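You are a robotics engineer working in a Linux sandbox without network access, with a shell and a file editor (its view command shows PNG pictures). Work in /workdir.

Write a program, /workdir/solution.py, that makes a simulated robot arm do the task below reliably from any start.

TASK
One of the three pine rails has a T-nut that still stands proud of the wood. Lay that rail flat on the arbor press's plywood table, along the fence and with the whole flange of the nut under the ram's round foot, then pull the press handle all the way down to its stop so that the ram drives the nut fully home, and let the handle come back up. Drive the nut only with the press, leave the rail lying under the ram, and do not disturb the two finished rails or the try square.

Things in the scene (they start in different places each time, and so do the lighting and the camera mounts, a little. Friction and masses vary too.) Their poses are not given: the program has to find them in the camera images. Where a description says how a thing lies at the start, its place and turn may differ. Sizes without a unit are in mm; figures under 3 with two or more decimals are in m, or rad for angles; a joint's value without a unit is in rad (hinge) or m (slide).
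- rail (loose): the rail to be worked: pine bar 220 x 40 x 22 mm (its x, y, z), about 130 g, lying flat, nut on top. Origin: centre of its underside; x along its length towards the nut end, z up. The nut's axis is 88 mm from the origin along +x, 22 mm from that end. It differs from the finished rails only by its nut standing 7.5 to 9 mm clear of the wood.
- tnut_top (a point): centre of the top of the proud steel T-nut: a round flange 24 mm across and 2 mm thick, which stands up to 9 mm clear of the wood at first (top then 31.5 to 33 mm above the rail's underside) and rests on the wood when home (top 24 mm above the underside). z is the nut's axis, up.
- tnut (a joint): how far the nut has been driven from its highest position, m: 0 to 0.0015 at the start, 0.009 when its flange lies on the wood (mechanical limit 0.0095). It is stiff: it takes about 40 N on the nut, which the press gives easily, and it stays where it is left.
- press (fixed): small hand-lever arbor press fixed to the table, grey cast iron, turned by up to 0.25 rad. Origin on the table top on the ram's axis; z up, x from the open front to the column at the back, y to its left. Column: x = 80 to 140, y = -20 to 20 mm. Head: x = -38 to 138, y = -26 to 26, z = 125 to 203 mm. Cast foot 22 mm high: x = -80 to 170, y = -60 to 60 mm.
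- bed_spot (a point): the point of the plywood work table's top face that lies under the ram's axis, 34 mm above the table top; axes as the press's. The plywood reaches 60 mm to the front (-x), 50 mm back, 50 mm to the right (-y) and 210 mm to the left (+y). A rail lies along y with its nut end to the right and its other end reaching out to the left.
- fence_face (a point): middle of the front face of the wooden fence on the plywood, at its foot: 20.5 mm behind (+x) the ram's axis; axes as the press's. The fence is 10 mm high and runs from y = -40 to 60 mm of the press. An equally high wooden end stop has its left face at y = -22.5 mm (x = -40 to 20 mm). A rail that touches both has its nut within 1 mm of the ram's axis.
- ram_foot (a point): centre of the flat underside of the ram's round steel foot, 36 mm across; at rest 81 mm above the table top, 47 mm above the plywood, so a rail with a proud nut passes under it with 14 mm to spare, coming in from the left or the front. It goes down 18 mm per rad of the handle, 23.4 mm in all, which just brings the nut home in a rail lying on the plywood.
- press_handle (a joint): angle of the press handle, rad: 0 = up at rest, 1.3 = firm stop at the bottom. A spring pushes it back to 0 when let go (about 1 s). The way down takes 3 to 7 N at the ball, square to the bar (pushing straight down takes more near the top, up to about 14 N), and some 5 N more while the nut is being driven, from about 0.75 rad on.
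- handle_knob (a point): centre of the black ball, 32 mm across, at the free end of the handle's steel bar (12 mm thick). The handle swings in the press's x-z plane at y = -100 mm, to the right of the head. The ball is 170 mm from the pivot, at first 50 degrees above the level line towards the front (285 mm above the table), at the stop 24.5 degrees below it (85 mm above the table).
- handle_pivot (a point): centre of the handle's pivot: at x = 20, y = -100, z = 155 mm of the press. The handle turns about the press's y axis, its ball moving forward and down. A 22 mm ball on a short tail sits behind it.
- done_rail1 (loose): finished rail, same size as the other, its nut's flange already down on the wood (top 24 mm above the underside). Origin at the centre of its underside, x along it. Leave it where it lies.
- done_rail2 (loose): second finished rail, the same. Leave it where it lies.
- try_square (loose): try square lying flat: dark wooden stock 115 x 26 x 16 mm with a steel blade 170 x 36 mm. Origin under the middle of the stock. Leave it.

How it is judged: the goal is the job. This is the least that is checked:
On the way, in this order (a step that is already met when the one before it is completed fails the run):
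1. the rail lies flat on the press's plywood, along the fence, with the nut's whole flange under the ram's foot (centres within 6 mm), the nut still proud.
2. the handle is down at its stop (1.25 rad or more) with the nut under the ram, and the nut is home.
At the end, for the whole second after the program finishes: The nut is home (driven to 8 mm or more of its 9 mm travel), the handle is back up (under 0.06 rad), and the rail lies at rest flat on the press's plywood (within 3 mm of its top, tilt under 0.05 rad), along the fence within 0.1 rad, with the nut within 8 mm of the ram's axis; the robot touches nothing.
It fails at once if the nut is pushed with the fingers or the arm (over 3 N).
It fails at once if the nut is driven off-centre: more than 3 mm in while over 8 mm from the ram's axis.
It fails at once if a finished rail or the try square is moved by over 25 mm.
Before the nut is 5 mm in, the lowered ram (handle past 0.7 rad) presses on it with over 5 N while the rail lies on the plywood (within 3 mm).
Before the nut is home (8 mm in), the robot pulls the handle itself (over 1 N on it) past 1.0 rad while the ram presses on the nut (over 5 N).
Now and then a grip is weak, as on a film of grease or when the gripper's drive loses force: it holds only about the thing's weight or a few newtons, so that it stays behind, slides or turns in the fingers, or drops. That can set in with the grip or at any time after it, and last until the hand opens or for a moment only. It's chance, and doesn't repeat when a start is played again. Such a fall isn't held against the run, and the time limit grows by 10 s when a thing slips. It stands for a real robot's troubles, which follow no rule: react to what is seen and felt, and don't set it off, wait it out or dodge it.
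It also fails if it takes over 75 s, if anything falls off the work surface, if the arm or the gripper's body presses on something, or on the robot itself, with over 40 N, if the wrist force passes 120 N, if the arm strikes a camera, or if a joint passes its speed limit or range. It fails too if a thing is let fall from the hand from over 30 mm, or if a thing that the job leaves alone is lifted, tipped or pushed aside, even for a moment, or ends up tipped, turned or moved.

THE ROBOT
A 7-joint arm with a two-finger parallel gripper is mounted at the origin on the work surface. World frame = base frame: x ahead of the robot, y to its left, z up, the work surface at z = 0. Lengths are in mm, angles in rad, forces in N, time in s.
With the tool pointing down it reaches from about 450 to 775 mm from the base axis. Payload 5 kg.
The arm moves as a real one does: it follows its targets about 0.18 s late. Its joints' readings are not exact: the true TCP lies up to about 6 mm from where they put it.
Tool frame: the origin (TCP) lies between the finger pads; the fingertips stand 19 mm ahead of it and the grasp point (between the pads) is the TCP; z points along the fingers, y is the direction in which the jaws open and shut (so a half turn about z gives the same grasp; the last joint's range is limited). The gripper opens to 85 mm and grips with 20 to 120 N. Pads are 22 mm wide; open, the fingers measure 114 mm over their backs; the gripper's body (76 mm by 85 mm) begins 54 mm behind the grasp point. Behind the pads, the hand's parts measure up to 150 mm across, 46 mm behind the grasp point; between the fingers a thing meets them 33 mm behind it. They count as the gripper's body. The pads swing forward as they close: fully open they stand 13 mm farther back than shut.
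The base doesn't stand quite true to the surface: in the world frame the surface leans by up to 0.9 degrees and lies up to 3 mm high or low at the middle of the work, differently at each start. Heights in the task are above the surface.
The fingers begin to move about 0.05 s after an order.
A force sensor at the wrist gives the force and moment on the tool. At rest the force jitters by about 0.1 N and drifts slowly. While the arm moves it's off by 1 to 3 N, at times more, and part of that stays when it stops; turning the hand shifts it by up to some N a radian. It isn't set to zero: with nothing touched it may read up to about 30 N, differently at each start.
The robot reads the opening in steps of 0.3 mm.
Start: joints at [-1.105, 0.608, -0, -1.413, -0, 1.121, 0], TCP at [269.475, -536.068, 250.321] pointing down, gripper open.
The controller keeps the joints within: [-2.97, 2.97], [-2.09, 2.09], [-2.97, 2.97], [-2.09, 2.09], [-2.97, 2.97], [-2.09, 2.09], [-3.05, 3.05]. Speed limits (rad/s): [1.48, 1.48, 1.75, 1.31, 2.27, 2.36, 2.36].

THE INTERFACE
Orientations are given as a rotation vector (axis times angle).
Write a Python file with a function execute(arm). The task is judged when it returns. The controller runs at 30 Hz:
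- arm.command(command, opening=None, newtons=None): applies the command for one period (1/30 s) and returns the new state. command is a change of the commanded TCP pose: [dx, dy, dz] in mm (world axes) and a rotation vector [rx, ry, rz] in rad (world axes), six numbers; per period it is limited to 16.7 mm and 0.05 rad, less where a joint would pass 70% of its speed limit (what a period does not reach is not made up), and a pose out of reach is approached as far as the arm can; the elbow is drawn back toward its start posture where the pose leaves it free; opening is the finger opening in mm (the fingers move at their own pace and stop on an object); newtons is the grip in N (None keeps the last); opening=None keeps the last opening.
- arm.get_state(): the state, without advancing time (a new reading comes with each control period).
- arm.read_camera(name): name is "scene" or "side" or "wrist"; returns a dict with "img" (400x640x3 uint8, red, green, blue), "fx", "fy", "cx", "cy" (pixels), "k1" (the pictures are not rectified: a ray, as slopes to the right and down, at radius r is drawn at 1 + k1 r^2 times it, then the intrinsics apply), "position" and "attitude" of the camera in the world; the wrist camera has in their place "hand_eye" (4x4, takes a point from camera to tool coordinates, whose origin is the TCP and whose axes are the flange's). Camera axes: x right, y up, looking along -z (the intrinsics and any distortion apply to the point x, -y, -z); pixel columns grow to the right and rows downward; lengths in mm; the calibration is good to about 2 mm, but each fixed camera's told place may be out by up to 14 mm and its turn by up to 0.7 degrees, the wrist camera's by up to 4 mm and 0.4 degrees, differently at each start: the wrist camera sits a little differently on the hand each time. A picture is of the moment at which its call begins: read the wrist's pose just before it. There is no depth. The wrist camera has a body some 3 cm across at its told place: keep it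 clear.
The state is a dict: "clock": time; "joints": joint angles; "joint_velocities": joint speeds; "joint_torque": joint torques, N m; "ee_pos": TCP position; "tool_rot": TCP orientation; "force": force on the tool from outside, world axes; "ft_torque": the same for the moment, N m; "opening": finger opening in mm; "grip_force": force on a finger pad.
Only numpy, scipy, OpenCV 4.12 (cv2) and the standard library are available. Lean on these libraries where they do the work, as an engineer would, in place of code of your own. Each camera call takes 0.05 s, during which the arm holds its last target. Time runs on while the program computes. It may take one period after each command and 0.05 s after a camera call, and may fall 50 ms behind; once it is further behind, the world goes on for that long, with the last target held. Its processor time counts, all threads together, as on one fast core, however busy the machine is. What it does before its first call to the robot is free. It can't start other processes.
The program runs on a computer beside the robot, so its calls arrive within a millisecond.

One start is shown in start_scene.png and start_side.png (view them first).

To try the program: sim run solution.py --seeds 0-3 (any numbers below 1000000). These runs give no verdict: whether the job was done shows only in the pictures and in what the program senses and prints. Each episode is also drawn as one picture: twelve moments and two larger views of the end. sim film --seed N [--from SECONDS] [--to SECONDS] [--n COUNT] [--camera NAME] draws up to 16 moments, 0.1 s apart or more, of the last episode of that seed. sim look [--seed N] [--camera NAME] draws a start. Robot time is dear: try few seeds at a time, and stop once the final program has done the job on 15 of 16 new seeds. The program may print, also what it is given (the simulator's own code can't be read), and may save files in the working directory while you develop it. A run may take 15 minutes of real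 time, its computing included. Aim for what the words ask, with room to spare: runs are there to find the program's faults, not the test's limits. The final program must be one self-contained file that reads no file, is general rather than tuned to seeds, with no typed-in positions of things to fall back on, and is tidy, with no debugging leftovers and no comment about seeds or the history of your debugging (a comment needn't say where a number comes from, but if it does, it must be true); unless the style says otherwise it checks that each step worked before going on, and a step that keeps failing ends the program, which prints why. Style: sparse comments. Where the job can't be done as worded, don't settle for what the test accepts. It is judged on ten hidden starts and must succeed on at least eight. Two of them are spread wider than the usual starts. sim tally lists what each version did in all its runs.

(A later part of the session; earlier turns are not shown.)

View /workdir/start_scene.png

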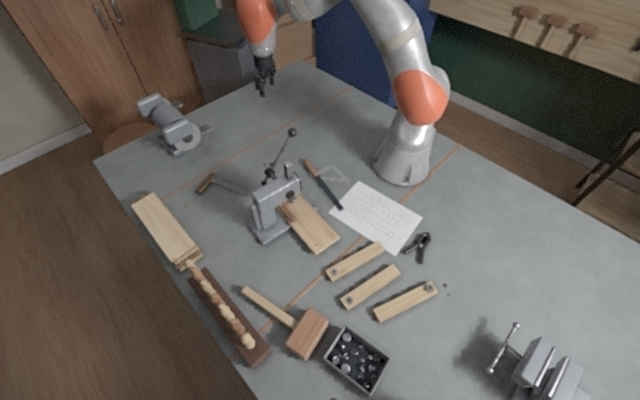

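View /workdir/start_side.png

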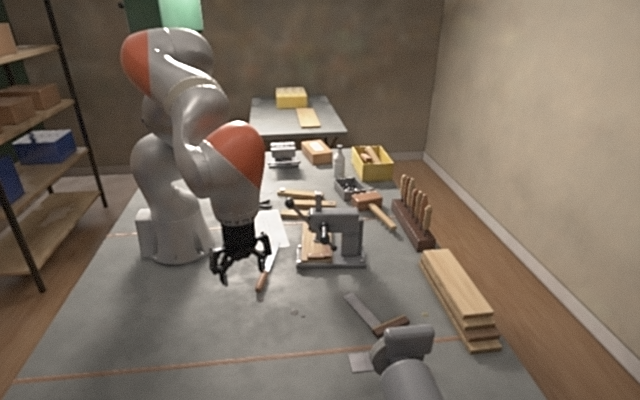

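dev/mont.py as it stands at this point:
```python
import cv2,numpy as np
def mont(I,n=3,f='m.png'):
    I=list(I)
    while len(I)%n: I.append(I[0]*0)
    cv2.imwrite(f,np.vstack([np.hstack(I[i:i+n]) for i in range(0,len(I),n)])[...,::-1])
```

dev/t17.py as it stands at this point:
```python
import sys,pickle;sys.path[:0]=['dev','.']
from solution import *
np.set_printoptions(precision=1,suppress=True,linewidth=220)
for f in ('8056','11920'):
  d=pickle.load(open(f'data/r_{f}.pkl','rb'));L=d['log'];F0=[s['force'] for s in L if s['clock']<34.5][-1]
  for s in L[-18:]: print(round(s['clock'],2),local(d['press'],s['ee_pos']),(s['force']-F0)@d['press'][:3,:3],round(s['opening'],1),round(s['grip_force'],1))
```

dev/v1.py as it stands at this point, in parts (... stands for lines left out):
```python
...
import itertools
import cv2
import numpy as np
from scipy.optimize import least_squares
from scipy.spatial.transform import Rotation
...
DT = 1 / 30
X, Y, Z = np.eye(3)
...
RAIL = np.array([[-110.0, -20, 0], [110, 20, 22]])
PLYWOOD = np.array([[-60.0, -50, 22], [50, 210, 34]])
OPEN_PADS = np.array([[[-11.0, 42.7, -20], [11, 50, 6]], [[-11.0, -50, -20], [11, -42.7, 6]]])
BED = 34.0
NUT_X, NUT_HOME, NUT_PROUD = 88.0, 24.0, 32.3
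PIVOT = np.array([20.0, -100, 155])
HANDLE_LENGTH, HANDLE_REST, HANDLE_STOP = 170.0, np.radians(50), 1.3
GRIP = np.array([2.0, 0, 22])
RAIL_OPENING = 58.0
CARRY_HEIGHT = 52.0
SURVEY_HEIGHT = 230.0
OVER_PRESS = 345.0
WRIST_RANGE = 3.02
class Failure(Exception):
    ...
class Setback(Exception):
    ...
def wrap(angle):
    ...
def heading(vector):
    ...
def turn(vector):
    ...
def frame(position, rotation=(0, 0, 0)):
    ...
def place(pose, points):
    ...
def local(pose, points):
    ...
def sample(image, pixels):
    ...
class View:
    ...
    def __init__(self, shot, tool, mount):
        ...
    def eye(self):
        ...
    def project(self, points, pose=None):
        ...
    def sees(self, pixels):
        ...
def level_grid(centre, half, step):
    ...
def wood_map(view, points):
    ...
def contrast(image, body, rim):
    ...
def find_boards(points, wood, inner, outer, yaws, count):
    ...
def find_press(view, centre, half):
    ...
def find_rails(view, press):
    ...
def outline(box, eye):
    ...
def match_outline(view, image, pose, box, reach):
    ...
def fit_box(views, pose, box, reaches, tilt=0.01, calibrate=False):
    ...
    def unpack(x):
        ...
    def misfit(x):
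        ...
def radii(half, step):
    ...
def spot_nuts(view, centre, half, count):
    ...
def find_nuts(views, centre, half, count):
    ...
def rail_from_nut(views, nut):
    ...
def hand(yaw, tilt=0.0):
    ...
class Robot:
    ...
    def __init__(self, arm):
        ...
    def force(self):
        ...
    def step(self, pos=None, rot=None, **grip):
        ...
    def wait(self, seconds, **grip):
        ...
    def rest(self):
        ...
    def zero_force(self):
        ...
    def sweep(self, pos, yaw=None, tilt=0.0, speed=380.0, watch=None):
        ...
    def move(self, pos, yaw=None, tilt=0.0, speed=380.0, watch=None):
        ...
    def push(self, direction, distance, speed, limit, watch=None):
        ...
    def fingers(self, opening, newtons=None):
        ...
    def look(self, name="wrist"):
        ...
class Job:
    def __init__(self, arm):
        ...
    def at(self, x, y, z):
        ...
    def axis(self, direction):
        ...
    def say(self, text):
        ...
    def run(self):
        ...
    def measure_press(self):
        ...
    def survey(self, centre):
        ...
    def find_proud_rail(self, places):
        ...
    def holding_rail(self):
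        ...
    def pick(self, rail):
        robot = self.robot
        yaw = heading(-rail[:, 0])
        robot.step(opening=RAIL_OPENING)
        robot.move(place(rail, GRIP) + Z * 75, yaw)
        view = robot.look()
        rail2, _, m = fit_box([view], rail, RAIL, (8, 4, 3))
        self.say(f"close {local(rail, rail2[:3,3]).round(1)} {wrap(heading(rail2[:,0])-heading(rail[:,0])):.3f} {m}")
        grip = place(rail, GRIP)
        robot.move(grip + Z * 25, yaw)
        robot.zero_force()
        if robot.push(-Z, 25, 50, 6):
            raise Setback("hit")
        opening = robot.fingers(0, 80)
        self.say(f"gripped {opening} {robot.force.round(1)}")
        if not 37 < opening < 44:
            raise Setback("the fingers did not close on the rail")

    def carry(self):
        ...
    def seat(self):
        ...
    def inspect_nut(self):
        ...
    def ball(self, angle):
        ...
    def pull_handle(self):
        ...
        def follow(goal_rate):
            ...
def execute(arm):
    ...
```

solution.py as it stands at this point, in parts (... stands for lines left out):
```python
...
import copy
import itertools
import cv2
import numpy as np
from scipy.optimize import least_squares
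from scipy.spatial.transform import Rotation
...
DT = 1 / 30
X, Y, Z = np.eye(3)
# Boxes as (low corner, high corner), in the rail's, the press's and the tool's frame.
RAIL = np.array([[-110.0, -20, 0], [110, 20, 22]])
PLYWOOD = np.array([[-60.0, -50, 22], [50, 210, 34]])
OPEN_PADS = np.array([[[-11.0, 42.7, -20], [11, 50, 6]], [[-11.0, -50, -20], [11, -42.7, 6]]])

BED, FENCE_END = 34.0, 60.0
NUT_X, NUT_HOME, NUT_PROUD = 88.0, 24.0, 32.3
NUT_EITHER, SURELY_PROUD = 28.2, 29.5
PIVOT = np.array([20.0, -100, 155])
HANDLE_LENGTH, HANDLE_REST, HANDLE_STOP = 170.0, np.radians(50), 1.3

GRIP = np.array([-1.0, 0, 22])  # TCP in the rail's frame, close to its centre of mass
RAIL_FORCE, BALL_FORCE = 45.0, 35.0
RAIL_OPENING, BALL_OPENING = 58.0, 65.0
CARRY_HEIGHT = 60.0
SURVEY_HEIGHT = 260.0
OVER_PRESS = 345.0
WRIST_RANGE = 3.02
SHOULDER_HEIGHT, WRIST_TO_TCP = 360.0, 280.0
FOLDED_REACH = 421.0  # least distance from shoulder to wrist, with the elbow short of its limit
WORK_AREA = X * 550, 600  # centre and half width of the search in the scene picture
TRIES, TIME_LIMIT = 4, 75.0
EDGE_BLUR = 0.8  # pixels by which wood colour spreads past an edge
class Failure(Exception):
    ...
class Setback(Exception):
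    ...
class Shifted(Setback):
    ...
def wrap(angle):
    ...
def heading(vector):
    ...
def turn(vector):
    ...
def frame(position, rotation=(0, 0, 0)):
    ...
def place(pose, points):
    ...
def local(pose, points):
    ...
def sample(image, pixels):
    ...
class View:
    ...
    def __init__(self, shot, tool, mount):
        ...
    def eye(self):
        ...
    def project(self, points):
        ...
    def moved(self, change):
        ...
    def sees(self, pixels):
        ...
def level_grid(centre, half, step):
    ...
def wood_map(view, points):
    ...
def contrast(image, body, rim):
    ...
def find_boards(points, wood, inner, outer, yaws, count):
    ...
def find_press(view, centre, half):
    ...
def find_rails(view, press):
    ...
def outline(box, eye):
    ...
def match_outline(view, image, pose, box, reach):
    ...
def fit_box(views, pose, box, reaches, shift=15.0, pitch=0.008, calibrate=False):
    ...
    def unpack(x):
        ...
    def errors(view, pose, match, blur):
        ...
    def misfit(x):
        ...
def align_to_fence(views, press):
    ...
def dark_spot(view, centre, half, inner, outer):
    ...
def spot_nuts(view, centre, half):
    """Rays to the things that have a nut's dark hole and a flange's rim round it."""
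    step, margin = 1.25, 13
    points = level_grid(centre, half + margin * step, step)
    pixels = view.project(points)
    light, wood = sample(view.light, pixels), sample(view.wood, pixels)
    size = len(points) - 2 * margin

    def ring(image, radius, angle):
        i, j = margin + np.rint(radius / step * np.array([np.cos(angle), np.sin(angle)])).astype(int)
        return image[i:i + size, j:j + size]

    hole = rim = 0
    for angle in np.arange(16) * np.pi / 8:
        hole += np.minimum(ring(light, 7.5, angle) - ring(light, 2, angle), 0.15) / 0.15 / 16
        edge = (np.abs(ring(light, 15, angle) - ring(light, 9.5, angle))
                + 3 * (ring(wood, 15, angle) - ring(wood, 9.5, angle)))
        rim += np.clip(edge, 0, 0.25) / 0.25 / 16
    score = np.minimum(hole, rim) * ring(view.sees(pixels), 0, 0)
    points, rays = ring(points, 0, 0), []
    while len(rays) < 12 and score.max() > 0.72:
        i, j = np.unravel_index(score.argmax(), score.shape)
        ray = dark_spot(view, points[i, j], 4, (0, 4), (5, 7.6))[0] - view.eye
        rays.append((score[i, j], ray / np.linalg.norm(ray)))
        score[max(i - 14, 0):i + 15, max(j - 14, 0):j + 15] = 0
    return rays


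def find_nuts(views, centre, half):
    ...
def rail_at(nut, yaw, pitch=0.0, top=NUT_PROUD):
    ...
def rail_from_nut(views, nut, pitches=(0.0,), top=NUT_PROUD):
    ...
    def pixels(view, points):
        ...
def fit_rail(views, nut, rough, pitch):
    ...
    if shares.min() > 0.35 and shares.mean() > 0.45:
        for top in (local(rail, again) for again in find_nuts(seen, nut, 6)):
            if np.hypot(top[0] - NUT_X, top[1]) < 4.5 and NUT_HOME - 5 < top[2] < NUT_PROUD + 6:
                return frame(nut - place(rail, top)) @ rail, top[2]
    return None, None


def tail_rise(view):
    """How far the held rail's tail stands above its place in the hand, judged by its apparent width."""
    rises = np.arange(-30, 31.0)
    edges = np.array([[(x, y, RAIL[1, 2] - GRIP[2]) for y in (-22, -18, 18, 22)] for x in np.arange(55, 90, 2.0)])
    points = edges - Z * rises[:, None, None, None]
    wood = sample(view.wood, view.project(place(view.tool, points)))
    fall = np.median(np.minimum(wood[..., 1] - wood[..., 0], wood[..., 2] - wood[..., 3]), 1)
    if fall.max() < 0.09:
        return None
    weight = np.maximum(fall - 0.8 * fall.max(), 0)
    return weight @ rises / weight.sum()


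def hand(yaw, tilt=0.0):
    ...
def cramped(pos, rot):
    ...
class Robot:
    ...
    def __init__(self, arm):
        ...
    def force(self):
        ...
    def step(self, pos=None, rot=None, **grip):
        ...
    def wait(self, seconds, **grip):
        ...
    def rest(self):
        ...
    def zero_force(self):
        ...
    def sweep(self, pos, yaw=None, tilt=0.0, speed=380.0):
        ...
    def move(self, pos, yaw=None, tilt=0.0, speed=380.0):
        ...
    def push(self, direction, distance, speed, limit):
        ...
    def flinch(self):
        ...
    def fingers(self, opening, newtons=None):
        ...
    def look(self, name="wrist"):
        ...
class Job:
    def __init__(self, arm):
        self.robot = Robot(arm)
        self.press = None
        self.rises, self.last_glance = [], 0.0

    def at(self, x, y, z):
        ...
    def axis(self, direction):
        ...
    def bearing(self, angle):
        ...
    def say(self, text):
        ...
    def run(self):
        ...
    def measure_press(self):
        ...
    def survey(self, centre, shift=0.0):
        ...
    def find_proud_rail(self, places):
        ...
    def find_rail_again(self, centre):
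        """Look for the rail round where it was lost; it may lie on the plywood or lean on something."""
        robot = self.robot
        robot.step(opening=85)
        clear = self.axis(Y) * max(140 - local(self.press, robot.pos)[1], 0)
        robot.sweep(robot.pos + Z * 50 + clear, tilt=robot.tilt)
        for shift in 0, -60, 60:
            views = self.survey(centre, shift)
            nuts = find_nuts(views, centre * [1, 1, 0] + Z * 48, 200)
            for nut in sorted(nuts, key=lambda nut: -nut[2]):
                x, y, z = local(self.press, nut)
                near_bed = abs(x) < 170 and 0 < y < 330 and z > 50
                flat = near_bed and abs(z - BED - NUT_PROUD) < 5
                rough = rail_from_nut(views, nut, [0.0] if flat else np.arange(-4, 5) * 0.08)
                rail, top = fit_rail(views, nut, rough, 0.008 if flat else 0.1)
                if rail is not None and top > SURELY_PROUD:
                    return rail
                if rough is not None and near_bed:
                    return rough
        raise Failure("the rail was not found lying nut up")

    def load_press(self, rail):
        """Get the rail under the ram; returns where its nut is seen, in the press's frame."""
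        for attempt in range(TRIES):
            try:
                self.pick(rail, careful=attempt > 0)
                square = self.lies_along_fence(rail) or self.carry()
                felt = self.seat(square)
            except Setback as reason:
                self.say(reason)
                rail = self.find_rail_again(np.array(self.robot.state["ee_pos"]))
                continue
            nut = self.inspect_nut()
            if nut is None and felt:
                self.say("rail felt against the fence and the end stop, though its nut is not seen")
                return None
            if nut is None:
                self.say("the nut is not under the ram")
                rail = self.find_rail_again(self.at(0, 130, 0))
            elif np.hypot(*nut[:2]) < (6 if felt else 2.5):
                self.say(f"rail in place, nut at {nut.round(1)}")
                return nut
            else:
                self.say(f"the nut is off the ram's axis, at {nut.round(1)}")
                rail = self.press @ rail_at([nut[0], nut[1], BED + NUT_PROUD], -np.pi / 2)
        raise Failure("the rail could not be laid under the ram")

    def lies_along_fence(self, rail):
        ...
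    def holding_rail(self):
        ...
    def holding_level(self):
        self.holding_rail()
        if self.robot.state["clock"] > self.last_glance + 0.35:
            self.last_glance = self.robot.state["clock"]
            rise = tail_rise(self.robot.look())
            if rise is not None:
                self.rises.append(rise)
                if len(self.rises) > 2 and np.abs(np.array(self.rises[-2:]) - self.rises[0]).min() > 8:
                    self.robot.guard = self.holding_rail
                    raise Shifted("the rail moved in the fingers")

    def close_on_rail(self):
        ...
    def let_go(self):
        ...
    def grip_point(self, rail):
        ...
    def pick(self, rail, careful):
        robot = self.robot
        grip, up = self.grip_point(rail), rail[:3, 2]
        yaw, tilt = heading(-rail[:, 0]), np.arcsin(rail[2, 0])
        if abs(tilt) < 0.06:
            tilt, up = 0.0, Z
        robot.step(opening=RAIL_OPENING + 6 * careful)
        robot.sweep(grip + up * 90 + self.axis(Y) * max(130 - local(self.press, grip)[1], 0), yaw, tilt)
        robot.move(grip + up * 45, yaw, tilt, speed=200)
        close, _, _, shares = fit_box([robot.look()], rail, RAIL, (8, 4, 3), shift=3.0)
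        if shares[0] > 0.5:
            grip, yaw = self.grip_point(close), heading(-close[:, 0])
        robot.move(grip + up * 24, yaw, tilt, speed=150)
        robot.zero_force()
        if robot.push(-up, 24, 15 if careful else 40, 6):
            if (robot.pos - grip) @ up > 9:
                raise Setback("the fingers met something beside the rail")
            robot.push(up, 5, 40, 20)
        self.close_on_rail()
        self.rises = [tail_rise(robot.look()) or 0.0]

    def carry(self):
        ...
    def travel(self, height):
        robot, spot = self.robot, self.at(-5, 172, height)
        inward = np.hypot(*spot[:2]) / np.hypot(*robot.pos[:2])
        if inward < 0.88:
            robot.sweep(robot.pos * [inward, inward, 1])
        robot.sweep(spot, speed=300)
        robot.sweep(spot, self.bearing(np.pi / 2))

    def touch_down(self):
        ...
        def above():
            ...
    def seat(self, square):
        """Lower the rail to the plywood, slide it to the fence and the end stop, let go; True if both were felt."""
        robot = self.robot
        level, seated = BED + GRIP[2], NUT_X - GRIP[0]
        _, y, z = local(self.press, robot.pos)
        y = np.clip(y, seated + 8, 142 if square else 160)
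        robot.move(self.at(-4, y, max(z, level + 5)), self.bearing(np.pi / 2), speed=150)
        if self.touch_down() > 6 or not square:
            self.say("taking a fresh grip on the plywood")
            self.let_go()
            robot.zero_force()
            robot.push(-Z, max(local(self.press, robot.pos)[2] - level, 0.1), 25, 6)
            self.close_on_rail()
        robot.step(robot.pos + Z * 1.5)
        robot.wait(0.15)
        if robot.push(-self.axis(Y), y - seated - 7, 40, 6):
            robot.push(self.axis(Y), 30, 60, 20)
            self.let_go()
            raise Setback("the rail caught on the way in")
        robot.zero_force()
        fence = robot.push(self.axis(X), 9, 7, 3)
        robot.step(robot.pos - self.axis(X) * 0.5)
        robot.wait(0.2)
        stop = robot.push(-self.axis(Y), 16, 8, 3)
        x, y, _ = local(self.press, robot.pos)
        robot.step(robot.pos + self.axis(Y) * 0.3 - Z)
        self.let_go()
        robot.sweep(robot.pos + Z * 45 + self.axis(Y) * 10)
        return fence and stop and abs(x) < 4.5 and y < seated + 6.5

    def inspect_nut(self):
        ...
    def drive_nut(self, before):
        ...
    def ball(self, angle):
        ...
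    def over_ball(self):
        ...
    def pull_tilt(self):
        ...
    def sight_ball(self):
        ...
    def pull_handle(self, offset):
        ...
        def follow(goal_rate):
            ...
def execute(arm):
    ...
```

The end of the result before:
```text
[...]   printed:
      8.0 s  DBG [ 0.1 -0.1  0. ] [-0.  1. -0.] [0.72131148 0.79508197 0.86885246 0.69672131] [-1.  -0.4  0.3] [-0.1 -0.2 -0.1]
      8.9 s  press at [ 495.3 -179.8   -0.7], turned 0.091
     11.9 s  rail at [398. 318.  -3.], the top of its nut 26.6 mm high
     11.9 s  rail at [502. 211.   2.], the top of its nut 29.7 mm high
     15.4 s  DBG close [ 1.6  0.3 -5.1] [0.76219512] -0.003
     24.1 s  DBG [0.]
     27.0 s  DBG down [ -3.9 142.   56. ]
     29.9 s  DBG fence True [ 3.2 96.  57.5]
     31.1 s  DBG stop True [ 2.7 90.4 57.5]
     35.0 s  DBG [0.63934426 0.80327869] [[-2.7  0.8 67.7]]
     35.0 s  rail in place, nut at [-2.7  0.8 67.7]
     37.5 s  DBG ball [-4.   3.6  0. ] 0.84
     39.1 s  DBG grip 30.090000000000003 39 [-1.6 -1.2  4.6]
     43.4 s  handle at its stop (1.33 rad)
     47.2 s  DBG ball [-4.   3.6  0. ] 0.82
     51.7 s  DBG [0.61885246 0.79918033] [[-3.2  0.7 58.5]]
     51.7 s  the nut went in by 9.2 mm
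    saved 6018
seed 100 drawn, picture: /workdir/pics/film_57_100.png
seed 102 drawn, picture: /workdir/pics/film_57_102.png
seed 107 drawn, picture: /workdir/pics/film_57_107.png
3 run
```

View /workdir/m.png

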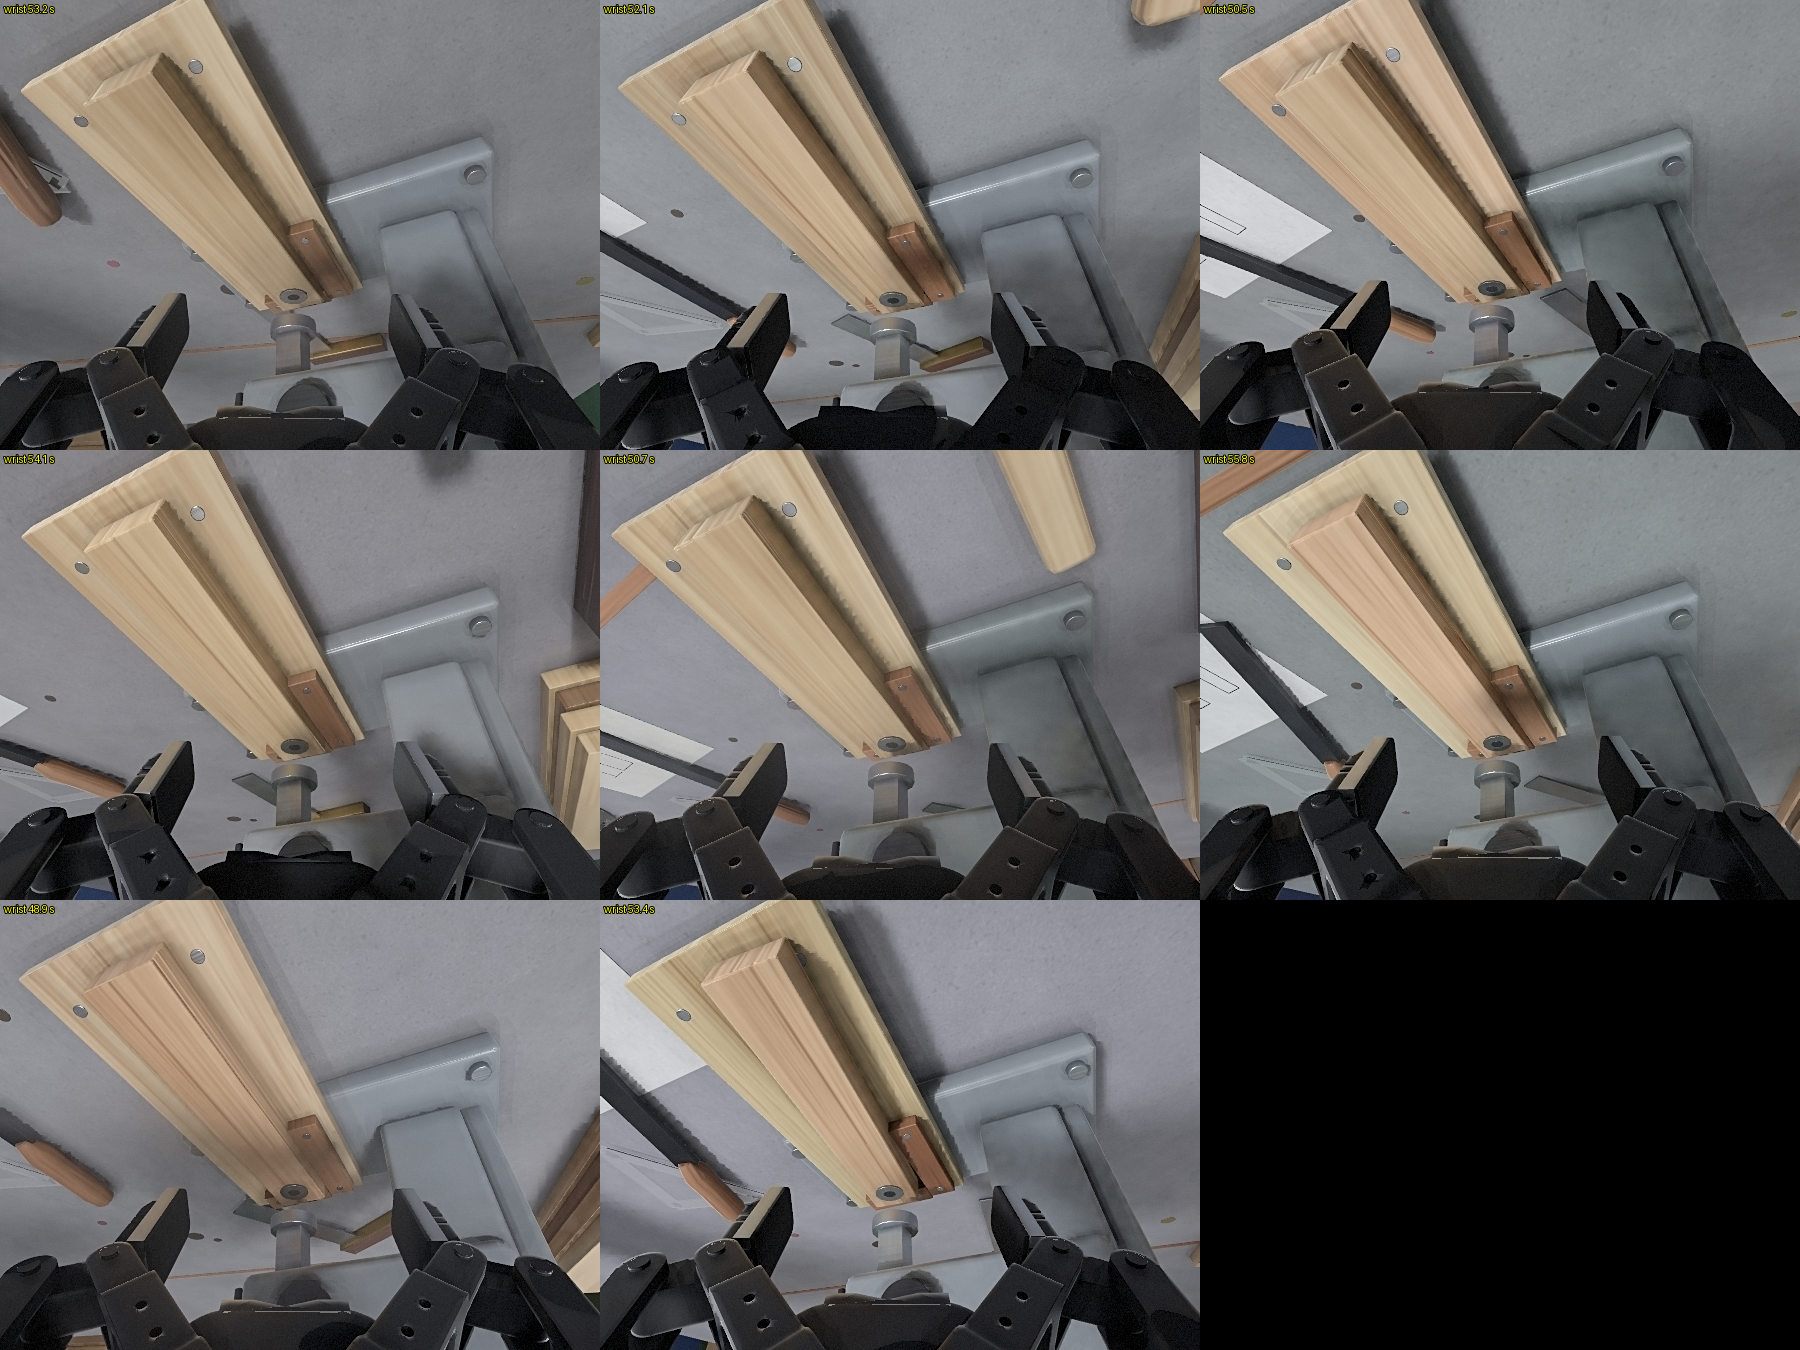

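```bash
cd /workdir; cat > dev/t18.py <<'E'
import sys,pickle;sys.path[:0]=['dev','.']
from solution import *
from mont import *
np.set_printoptions(precision=2,suppress=True,linewidth=220)
def load(f):
  d=pickle.load(open(f'data/r_{f}.pkl','rb'));S=d['shots']
  return d,S,[View(c,frame(s['ee_pos'],s['tool_rot']),d['mount']) for n,s,c in S]
d,S,V=load('6018')
n=max(find_nuts(V[5:7],np.array([502,211,28.]),160),key=lambda n:n[2]);r,_=fit_rail(V[5:7],n,rail_from_nut(V[5:7],n),.008)
for k in (7,8):
  c,_,_,sh=fit_box([V[k]],r,RAIL,(20,8,4),shift=3.);print(S[k][1]['joints'],S[k][1]['opening'],sh,wrap(heading(V[k].tool[:,0])-heading(-c[:,0])))
I=[]
def patch(v,c,centre):
  g=level_grid(centre,30,.2);im=cv2.remap(c['img'],v.project(g).astype('f4'),None,cv2.INTER_CUBIC);im=np.clip(im*1.4,0,255).astype('u1')
  for sc,r in spot_nuts(v,centre,25):
    p=v.eye+r*(centre[2]-v.eye[2])/r[2];cv2.circle(im,tuple(((p-centre)[1::-1]*5+150).astype(int)),22,(0,255,0))
  return im
I+=[patch(V[k],S[k][2],n) for k in (5,6)]
d,S,V=load('17566');I+=[patch(V[k],S[k][2],place(d['press'],[0,0,58])) for k in (-2,-1)]
d,S,V=load('29215')
J=[]
for k in (5,7):
  vs=V[k:k+2];n=max(find_nuts(vs,np.array([589,284,28.]),110),key=lambda n:n[2]);print(n)
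  r,_,sv,sh=fit_box(vs,rail_from_nut(vs,n,top=28),RAIL,(7,5,3));print(sh,[local(r,m) for m in find_nuts(sv,n,6)])
  I+=[patch(V[j],S[j][2],n) for j in (k,k+1)]
  if k==5:
    for v,j in zip(sv,(k,k+1)):
      im=S[j][2]['img'].copy()
      for p in v.project(place(r,outline(RAIL,local(r,v.eye))[0])): cv2.circle(im,tuple(np.round(p).astype(int)),0,(255,0,0))
      J.append(im[:,:602])
mont([np.hstack(I[:4]),np.hstack(I[4:]),np.hstack(J)],1)
E
python3 dev/t18.py
```

View /workdir/m.png

```text
Traceback (most recent call last):
  File "/workdir/dev/t18.py", line 11, in <module>
    c,_,_,sh=fit_box([V[k]],r,RAIL,(20,8,4),shift=3.);print(S[k][1]['joints'],S[k][1]['opening'],sh,wrap(heading(V[k].tool[:,0])-heading(-c[:,0])))
             ~~~~~~~^^^^^^^^^^^^^^^^^^^^^^^^^^^^^^^^^
  File "/workdir/solution.py", line 243, in fit_box
    pose, mount, seen = unpack(x)
                        ~~~~~~^^^
  File "/workdir/solution.py", line 231, in unpack
    return start @ frame(x[:3], x[3:6]), mount, seen
           ~~~~~~^~~~~~~~~~~~~~~~~~~~~~
ValueError: matmul: Input operand 0 does not have enough dimensions (has 0, gufunc core with signature (n?,k),(k,m?)->(n?,m?) requires 1)
```

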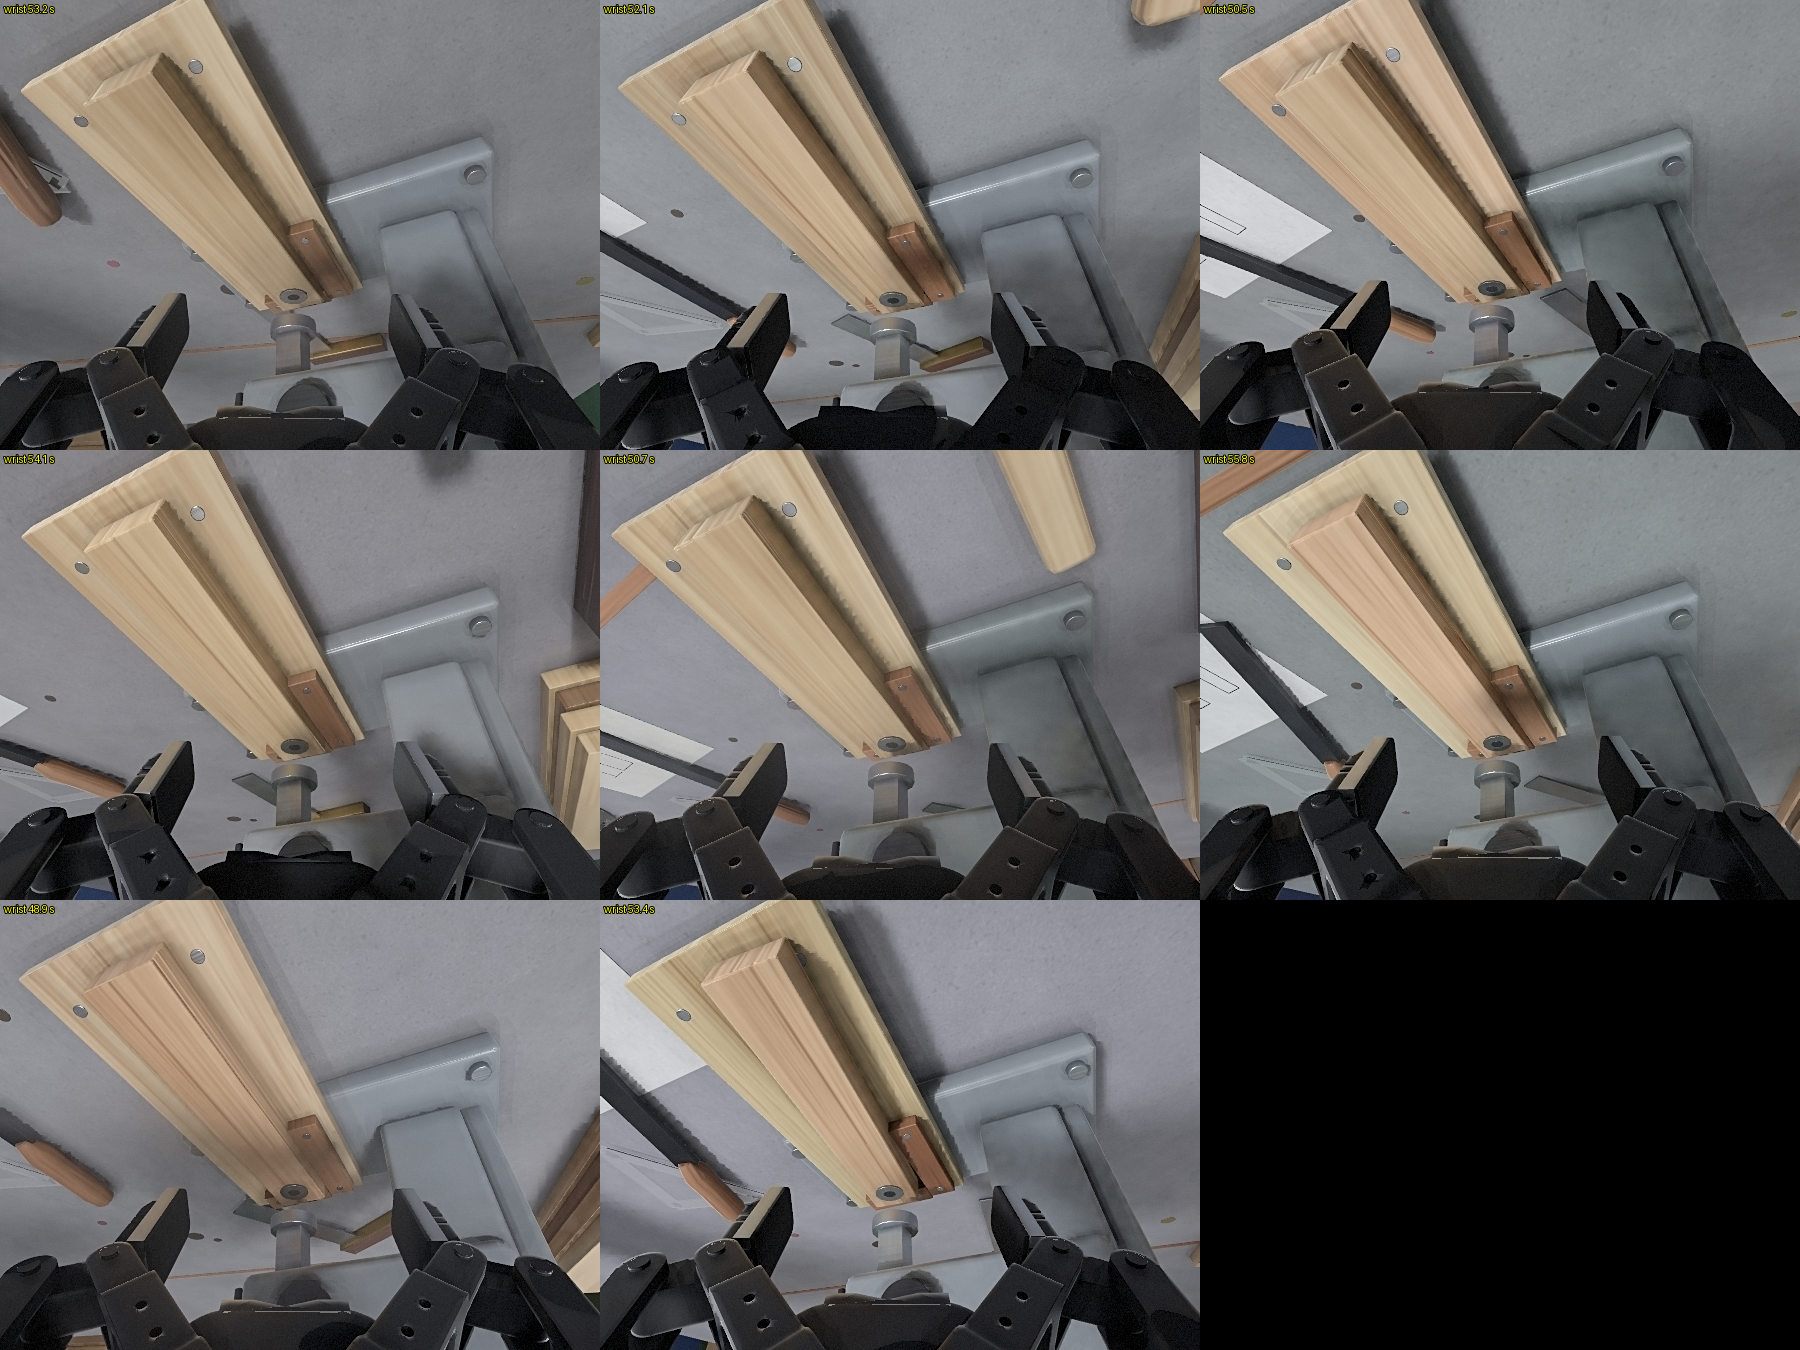

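```bash
cd /workdir; python3 - <<'E'
s=open('dev/t18.py').read()
s=s.replace("n=max(find_nuts(V[5:7],np.array([502,211,28.]),160),key=lambda n:n[2]);","print(find_nuts(V[5:7],np.array([502,211,28.]),160));n=min(find_nuts(V[5:7],np.array([502,211,28.]),160),key=lambda n:np.linalg.norm(n-[585,240,32]));").replace("rail_from_nut(V[5:7],n),.008)","rail_from_nut(V[5:7],n,top=28.2),.008)")
open('dev/t18.py','w').write(s)
E
python3 dev/t18.py
```

View /workdir/m.png

```text
[array([474.35, 363.17,  24.34]), array([581.95, 248.89,  31.27]), array([369.26, 171.01,  43.2 ])]
[ 0.62  0.8  -0.31 -1.69  0.34  0.71  2.76] 57.885000000000005 [0.8] 0.08725525341611862
[ 0.53  0.88 -0.18 -1.68  0.24  0.61  2.84] 40.035000000000004 [0.48] 0.07642149511601337
[590.82 196.04  29.79]
[0.67 0.67] [array([87.77,  0.32, 27.95])]
[593.03 195.82  31.87]
[0.95 0.95] [array([87.15,  0.18, 33.61])]
```

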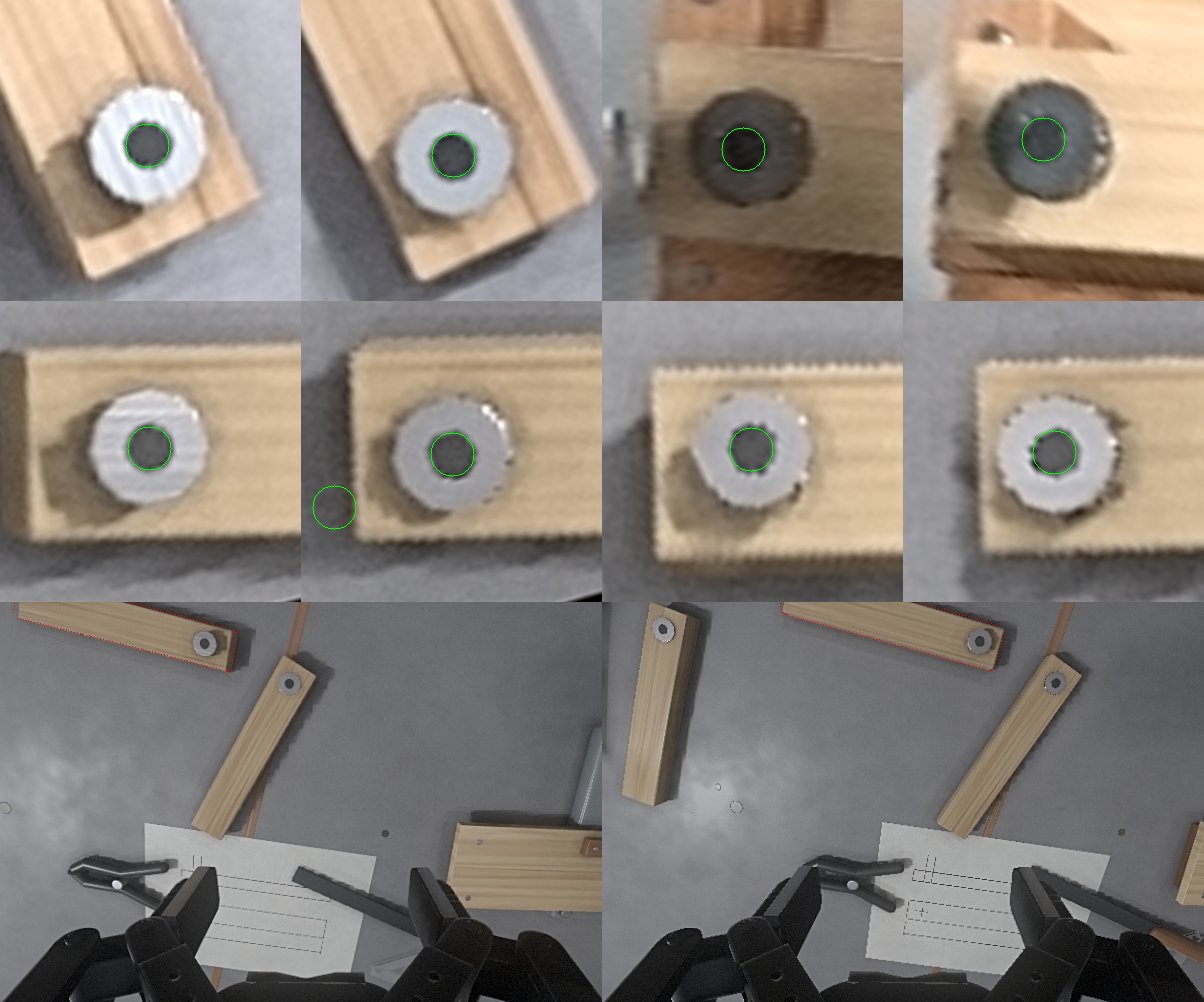

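```bash
cd /workdir; cat > dev/t19.py <<'E'
import sys,pickle,glob;sys.path[:0]=['dev','.']
from solution import *
np.set_printoptions(precision=1,suppress=True,linewidth=220)
A=[]
for f in sorted(glob.glob('data/r_*.pkl')):
  d=pickle.load(open(f,'rb'));P0=d['press']
  S=[x for x in d['shots'] if abs(turn(x[1]['tool_rot'])[2,2]+np.cos(.55))<.01]
  for k in range(0,len(S),2):
    vs=[View(c,frame(s['ee_pos'],s['tool_rot']),d['mount']) for n,s,c in S[k:k+2]]
    P,_,sv,sh=fit_box(vs,P0,PLYWOOD,(6,3),shift=3,pitch=.003)
    c=place(P0,[0,15,62]);a=[local(P,n) for n in find_nuts(sv,c,45)];b=[local(P0,n) for n in find_nuts(vs,c,45)]
    print(f[7:],k,a[0],b[0],local(P0,P[:3,3]),[[round(float(s),2) for s,_ in spot_nuts(v,c,45)] for v in sv]);A.append([a[0],b[0]])
print(np.std(A,0),np.mean(A,0))
E
python3 dev/t19.py
```

```text
11636.pkl 0 [ 1.2 -2.7 65.7] [-0.9 -3.9 65.1] [-2.2 -1.7 -1. ] [[1.0, 0.76], [1.0, 0.81]]
11636.pkl 2 [ 0.9 -0.4 58.3] [-0.2 -0.6 58.5] [-1.4 -1.7 -0.6] [[1.0], [1.0]]
11920.pkl 0 [ 0.7 -1.4 67.8] [-0.7 -0.7 68.2] [-1.5 -1.  -0.6] [[0.93, 0.84], [1.0]]
11920.pkl 2 [ 1.2  0.1 59.1] [ 0.2  0.2 59.6] [-1.2 -1.1 -0.3] [[1.0], [1.0]]
12461.pkl 0 [ 1.6  1.3 68.1] [-0.4 -0.2 68.1] [-1.9 -2.1 -0.5] [[0.98, 0.8], [1.0, 0.79]]
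12461.pkl 2 [ 1.9  1.4 59.2] [ 0.6  0.7 60.1] [-1.5 -2.1 -0.1] [[0.99], [1.0]]
13557.pkl 0 [ 0.6  0.6 65.3] [-0.9 -2.4 64.2] [-1.5 -1.6 -0.4] [[1.0, 0.79], [1.0, 0.8]]
13557.pkl 2 [ 0.7  1.1 57.3] [-0.5 -1.9 56.3] [-0.9 -1.8 -0.2] [[1.0, 0.74], [1.0]]
13777.pkl 0 [ 0.5  0.5 68.1] [-0.3  0.7 68.3] [-1.1 -0.3 -0.1] [[1.0, 0.94], [1.0, 0.88]]
13777.pkl 2 [ 0.8 -0.7 58.4] [ 0.   0.2 58.9] [-0.9 -0.2 -0. ] [[1.0], [1.0]]
14161.pkl 0 [ 1.8  1.3 67.1] [-0.4 -1.1 66.3] [-2.  -3.1 -1.2] [[1.0, 0.81], [1.0]]
14161.pkl 2 [ 1.6  0.4 58.3] [ 0.1 -0.5 58. ] [-1.7 -2.4 -1.1] [[1.0], [1.0]]
14403.pkl 0 [ 0.5 -3.1 65.6] [-1.2 -4.9 63.7] [-1.6 -2.  -2.1] [[1.0, 0.73], [1.0, 0.75]]
14403.pkl 2 [ 0.3 -4.4 64.9] [-1.2 -4.9 63.7] [-1.7 -2.  -2.2] [[0.99], [1.0, 0.76]]
14465.pkl 0 [ 1.2  0.1 66.8] [-0.1  0.2 67.4] [-1.6 -1.4 -0.3] [[0.93], [1.0]]
14465.pkl 2 [ 0.9 -0.9 58. ] [-0.2 -0.7 58.8] [-1.3 -1.3 -0.2] [[1.0], [1.0]]
16224.pkl 0 [ 0.7 -1.7 66.6] [-0.4 -2.2 66.7] [-1.  -1.7 -0.6] [[1.0, 0.84], [1.0]]
16224.pkl 2 [ 0.2 -0.4 58. ] [-0.1 -0.4 58.7] [-0.5 -1.6 -0.3] [[1.0], [1.0]]
16627.pkl 0 [ 0.6 -1.2 66.9] [-0.4 -0.4 68.3] [-1.1 -1.   0.3] [[1.0, 0.82], [1.0, 0.84]]
16627.pkl 2 [ 0.7 -0.6 58.8] [ 0.6  0.5 60.7] [-0.6 -0.9  0.8] [[1.0], [1.0]]
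17073.pkl 0 [ 0.5 -2.4 66.5] [-1.2 -3.  65.3] [-1.9 -1.9 -2. ] [[0.99, 0.76], [1.0, 0.72, 0.72]]
17073.pkl 2 [ 0.5 -0.1 59. ] [-0.6 -0.9 58. ] [-1.4 -2.  -1.7] [[1.0], [1.0, 0.78]]
17566.pkl 0 [ 1.  -0.6 68.4] [-0.9 -0.2 68.6] [-1.8 -0.9 -0.5] [[1.0, 0.74], [1.0, 0.75]]
Traceback (most recent call last):
  File "/workdir/dev/t19.py", line 12, in <module>
    print(f[7:],k,a[0],b[0],local(P0,P[:3,3]),[[round(float(s),2) for s,_ in spot_nuts(v,c,45)] for v in sv]);A.append([a[0],b[0]])
                       ~^^^
IndexError: list index out of range
```

```bash
cd /workdir; cat > dev/t19.py <<'E'
import sys,pickle,glob;sys.path[:0]=['dev','.']
from solution import *
np.set_printoptions(precision=1,suppress=True,linewidth=220)
d=pickle.load(open('data/r_17566.pkl','rb'));P0=d['press']
vs=[View(c,frame(s['ee_pos'],s['tool_rot']),d['mount']) for n,s,c in d['shots'][-2:]]
P,_,sv,sh=fit_box(vs,P0,PLYWOOD,(6,3),shift=3,pitch=.003);c=place(P0,[0,15,62])
for V in vs,sv:
  for v in V:
    for s,r in spot_nuts(v,c,45):
      e=local(P0,v.eye);r=r@P0[:3,:3];print(round(float(s),2),e+r*(58-e[2])/r[2])
    print()
E
python3 dev/t19.py
```

```text
1.0 [ 0.1 -1.8 58. ]

0.9 [ -0.9 -10.1  58. ]

1.0 [-0.3 -1.9 58. ]

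0.9 [-0.  -9.6 58. ]
```

```bash
cd /workdir; python3 - <<'E'
exec(open('dev/ed.py').read())
between('    hole = rim = 0\n','    points, rays = ring','''    angles = np.arange(16) * np.pi / 8
    hole, flange, inside, outside = (np.array([ring(light, r, a) for a in angles]) for r in (2, 7.5, 9.5, 15))
    wood_rise = np.array([ring(wood, 15, a) - ring(wood, 9.5, a) for a in angles])
    darkness = np.minimum((flange - hole) / 0.15, 1).mean(0)
    rim = np.clip((np.abs(outside - inside) + 3 * wood_rise) / 0.25, 0, 1).mean(0)
    uneven = np.maximum(flange.std(0) - 0.12, 0)
    score = (np.minimum(darkness, rim) - uneven) * ring(view.sees(pixels), 0, 0)
''')
sub("have a nut's dark hole and a flange's rim round it","have a nut's dark hole, an even flange round it, and a rim")
sub('NUT_EITHER, SURELY_PROUD = 28.2, 29.5','NUT_EITHER, LIKELY_PROUD, SURELY_PROUD = 28.2, 29.3, 30.5')
sub('rail is not None and top > SURELY_PROUD','rail is not None and top > LIKELY_PROUD')
sub('def tail_rise(view):','def tail_rise(view, skew):')
sub('points = edges - Z * rises','points = edges @ turn(Z * skew).T - Z * rises')
sub('rise = tail_rise(self.robot.look())','rise = tail_rise(self.robot.look(), self.skew)')
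sub('        self.rises, self.last_glance = [], 0.0\n','        self.skew = 0.0  # how far the hand is turned against the rail it holds\n        self.rises, self.last_glance = [], 0.0\n')
sub('''            grip, yaw = self.grip_point(close), heading(-close[:, 0])
''','''            rail = close
            grip, yaw = self.grip_point(rail), heading(-rail[:, 0])
''')
sub('''        self.rises = [tail_rise(robot.look()) or 0.0]
''','''        view = robot.look()
        held, _, _, shares = fit_box([view], rail, RAIL, (16, 8, 4), shift=3.0)
        self.skew = wrap(heading(view.tool[:, 0]) - (heading(-held[:, 0]) if shares[0] > 0.38 else yaw))
        self.rises = [tail_rise(view, self.skew) or 0.0]
''')
sub('robot.sweep(spot, self.bearing(np.pi / 2))','robot.sweep(spot, self.bearing(np.pi / 2 + self.skew))')
sub('self.bearing(np.pi / 2), speed=150)','self.bearing(np.pi / 2 + self.skew), speed=150)')
sub('''        """Lower the rail to the plywood, slide it to the fence and the end stop, let go; True if both were felt."""''','''        """Lower the rail to the plywood, slide it to the fence and the end stop, and let go.

        Returns whether both were felt, and where the grip ended in the press's frame.
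        """''')
sub('''        x, y, _ = local(self.press, robot.pos)
        robot.step(robot.pos + self.axis(Y) * 0.3''','''        grip = local(self.press, robot.pos)
        robot.step(robot.pos + self.axis(Y) * 0.3''')
sub('return fence and stop and abs(x) < 4.5 and y < seated + 6.5','return fence and stop and abs(grip[0]) < 4.5 and grip[1] < seated + 6.5, grip')
sub('felt = self.seat(square)','felt, grip = self.seat(square)')
between('''            elif np.hypot(*nut[:2]) <''','''        raise Failure("the rail could not be laid''','''                continue
            askew = heading(grip - nut) - np.pi / 2
            self.say(f"nut seen at {nut.round(1)}, rail {askew:.3f} rad to the fence")
            if np.hypot(*nut[:2]) < (5.5 if felt else 2.5) and abs(askew) < 0.05:
                return nut
            rail = self.press @ rail_at([nut[0], nut[1], BED + NUT_PROUD], askew - np.pi / 2)
''')
save()
E
cat > dev/t20.py <<'E'
import sys,pickle,glob;sys.path[:0]=['dev','.']
from solution import *
np.set_printoptions(precision=1,suppress=True,linewidth=220)
for f in sorted(glob.glob('data/r_*.pkl')):
  d=pickle.load(open(f,'rb'));P0=d['press'];A=d['shots']
  mk=lambda L:[View(c,frame(s['ee_pos'],s['tool_rot']),d['mount']) for n,s,c in L]
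  S=[x for x in A if abs(turn(x[1]['tool_rot'])[2,2]+np.cos(.55))<.01];o=[]
  for k in range(0,len(S),2):
    vs=mk(S[k:k+2])
    P,_,sv,sh=fit_box(vs,P0,PLYWOOD,(6,3),shift=3,pitch=.003)
    c=place(P0,[0,15,62]);o+=[[local(P,n) for n in find_nuts(sv,c,45)],[round(float(spot_nuts(v,c,45)[0][0]),2) for v in sv]]
  k=5;out=[]
  while A[k][1]['ee_pos'][2]>200:
    vs=mk(A[k:k+2]);k+=2
    c=(vs[0].tool[:3,3]+vs[1].tool[:3,3])/2*[1,1,0]+Z*28
    for n in find_nuts(vs,c+vs[0].tool[:3,0]*25,160):
      r0=rail_from_nut(vs,n,top=28);r,top=fit_rail(vs,n,r0,.008)
      out.append('x' if r is None else '%.1f'%top)
  print(f[7:],str(o).replace('array',''),*out)
E
python3 dev/t20.py
```

```text
11636.pkl [[([ 1.3, -2.5, 65.8])], [1.0, 0.95], [([ 0.9, -0.4, 58.3])], [1.0, 1.0]] 23.8 31.8 23.8
11920.pkl [[([ 0.7, -1.4, 67.8])], [0.93, 1.0], [([ 1.2,  0.1, 59.1])], [1.0, 1.0]] 24.8 34.3
12461.pkl [[([ 1.6,  1.3, 68.1])], [0.98, 1.0], [([ 1.9,  1.4, 59.2])], [0.99, 1.0]] 24.2 32.1
13557.pkl [[([ 0.6,  0.6, 65.3])], [1.0, 1.0], [([ 0.7,  1.1, 57.3])], [1.0, 1.0]] 33.0 23.8
13777.pkl [[([ 0.5,  0.5, 68.1])], [1.0, 1.0], [([ 0.8, -0.7, 58.4])], [1.0, 1.0]] 25.4 24.7 24.4 25.6 34.3
14161.pkl [[([ 1.8,  1.3, 67.1])], [1.0, 1.0], [([ 1.6,  0.4, 58.3])], [1.0, 1.0]] 30.9 22.7 24.6
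14403.pkl [[([ 0.5, -3.2, 65.5])], [0.98, 1.0], [([ 0.3, -4.6, 64.8])], [0.97, 1.0]] 22.3 33.6
14465.pkl [[([ 1.2,  0.1, 66.8])], [0.93, 1.0], [([ 0.9, -0.9, 58. ])], [1.0, 1.0]] 32.8
16224.pkl [[([ 0.6, -1.3, 66.8])], [1.0, 1.0], [([ 0.2, -0.4, 58. ])], [1.0, 1.0]] 23.3 32.8
16627.pkl [[([ 0.7, -1.4, 66.8])], [1.0, 1.0], [([ 0.7, -0.5, 58.8])], [1.0, 1.0]] 24.9 26.5 24.6 32.9 24.5
17073.pkl [[([ 0.5, -3.1, 66.3])], [0.99, 0.93], [([ 0.5, -0.1, 59. ])], [1.0, 1.0]] 22.5 29.7 33.5
17566.pkl [[([ 1. , -0.9, 68.2])], [0.98, 0.89], [([ 1.7, -7.3, 56.8])], [1.0, 0.9]] 24.2 23.9 32.3
17646.pkl [[([ 1.7, -0.9, 66.9])], [1.0, 1.0], [([ 1.2, -0.3, 58.8])], [1.0, 1.0]] 31.1 22.7
18090.pkl [[([ 0.4, -0.9, 68.5])], [0.84, 1.0], [([ 1. , -0.1, 59.7])], [1.0, 1.0]] 33.3 25.4
27217.pkl [[([ 1.5, -0.4, 67.8])], [1.0, 1.0], [([ 1.2,  0.1, 58.7])], [1.0, 1.0]] 23.3 25.0 34.9
28081.pkl [[([ 1.9,  6.5, 66.9])], [0.96, 1.0], [([ 0.9, -1.7, 66.9])], [0.97, 1.0], [([ 1.2, -0.9, 57.9])], [0.99, 1.0]] 22.8 35.3
28215.pkl [[([ 1.3, -1.5, 66.8])], [1.0, 1.0], [([ 0.9, -0.4, 58.4])], [1.0, 1.0]] 24.0 25.1 33.5
29215.pkl [[], [0.92, 1.0]] 23.0 28.4 34.7
4642.pkl [[([ 0.8, -1.8, 66.4])], [1.0, 1.0], [([ 0.8, -1.1, 58.1])], [1.0, 1.0]] 25.0 32.9
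6018.pkl [[([-2.6,  0.9, 67.8])], [1.0, 1.0], [([-3.2,  0.7, 58.5])], [1.0, 1.0]] 26.7 29.8
7808.pkl [[([ 0.2,  1.2, 67.9])], [0.98, 0.99], [([ 0.3,  1.5, 60. ])], [0.98, 0.99]] 22.2 33.7
8056.pkl [[([ 1.1, -1.5, 66.9])], [1.0, 0.93], [([ 0.7, -1.1, 58.3])], [1.0, 1.0]] 31.3 22.3
```

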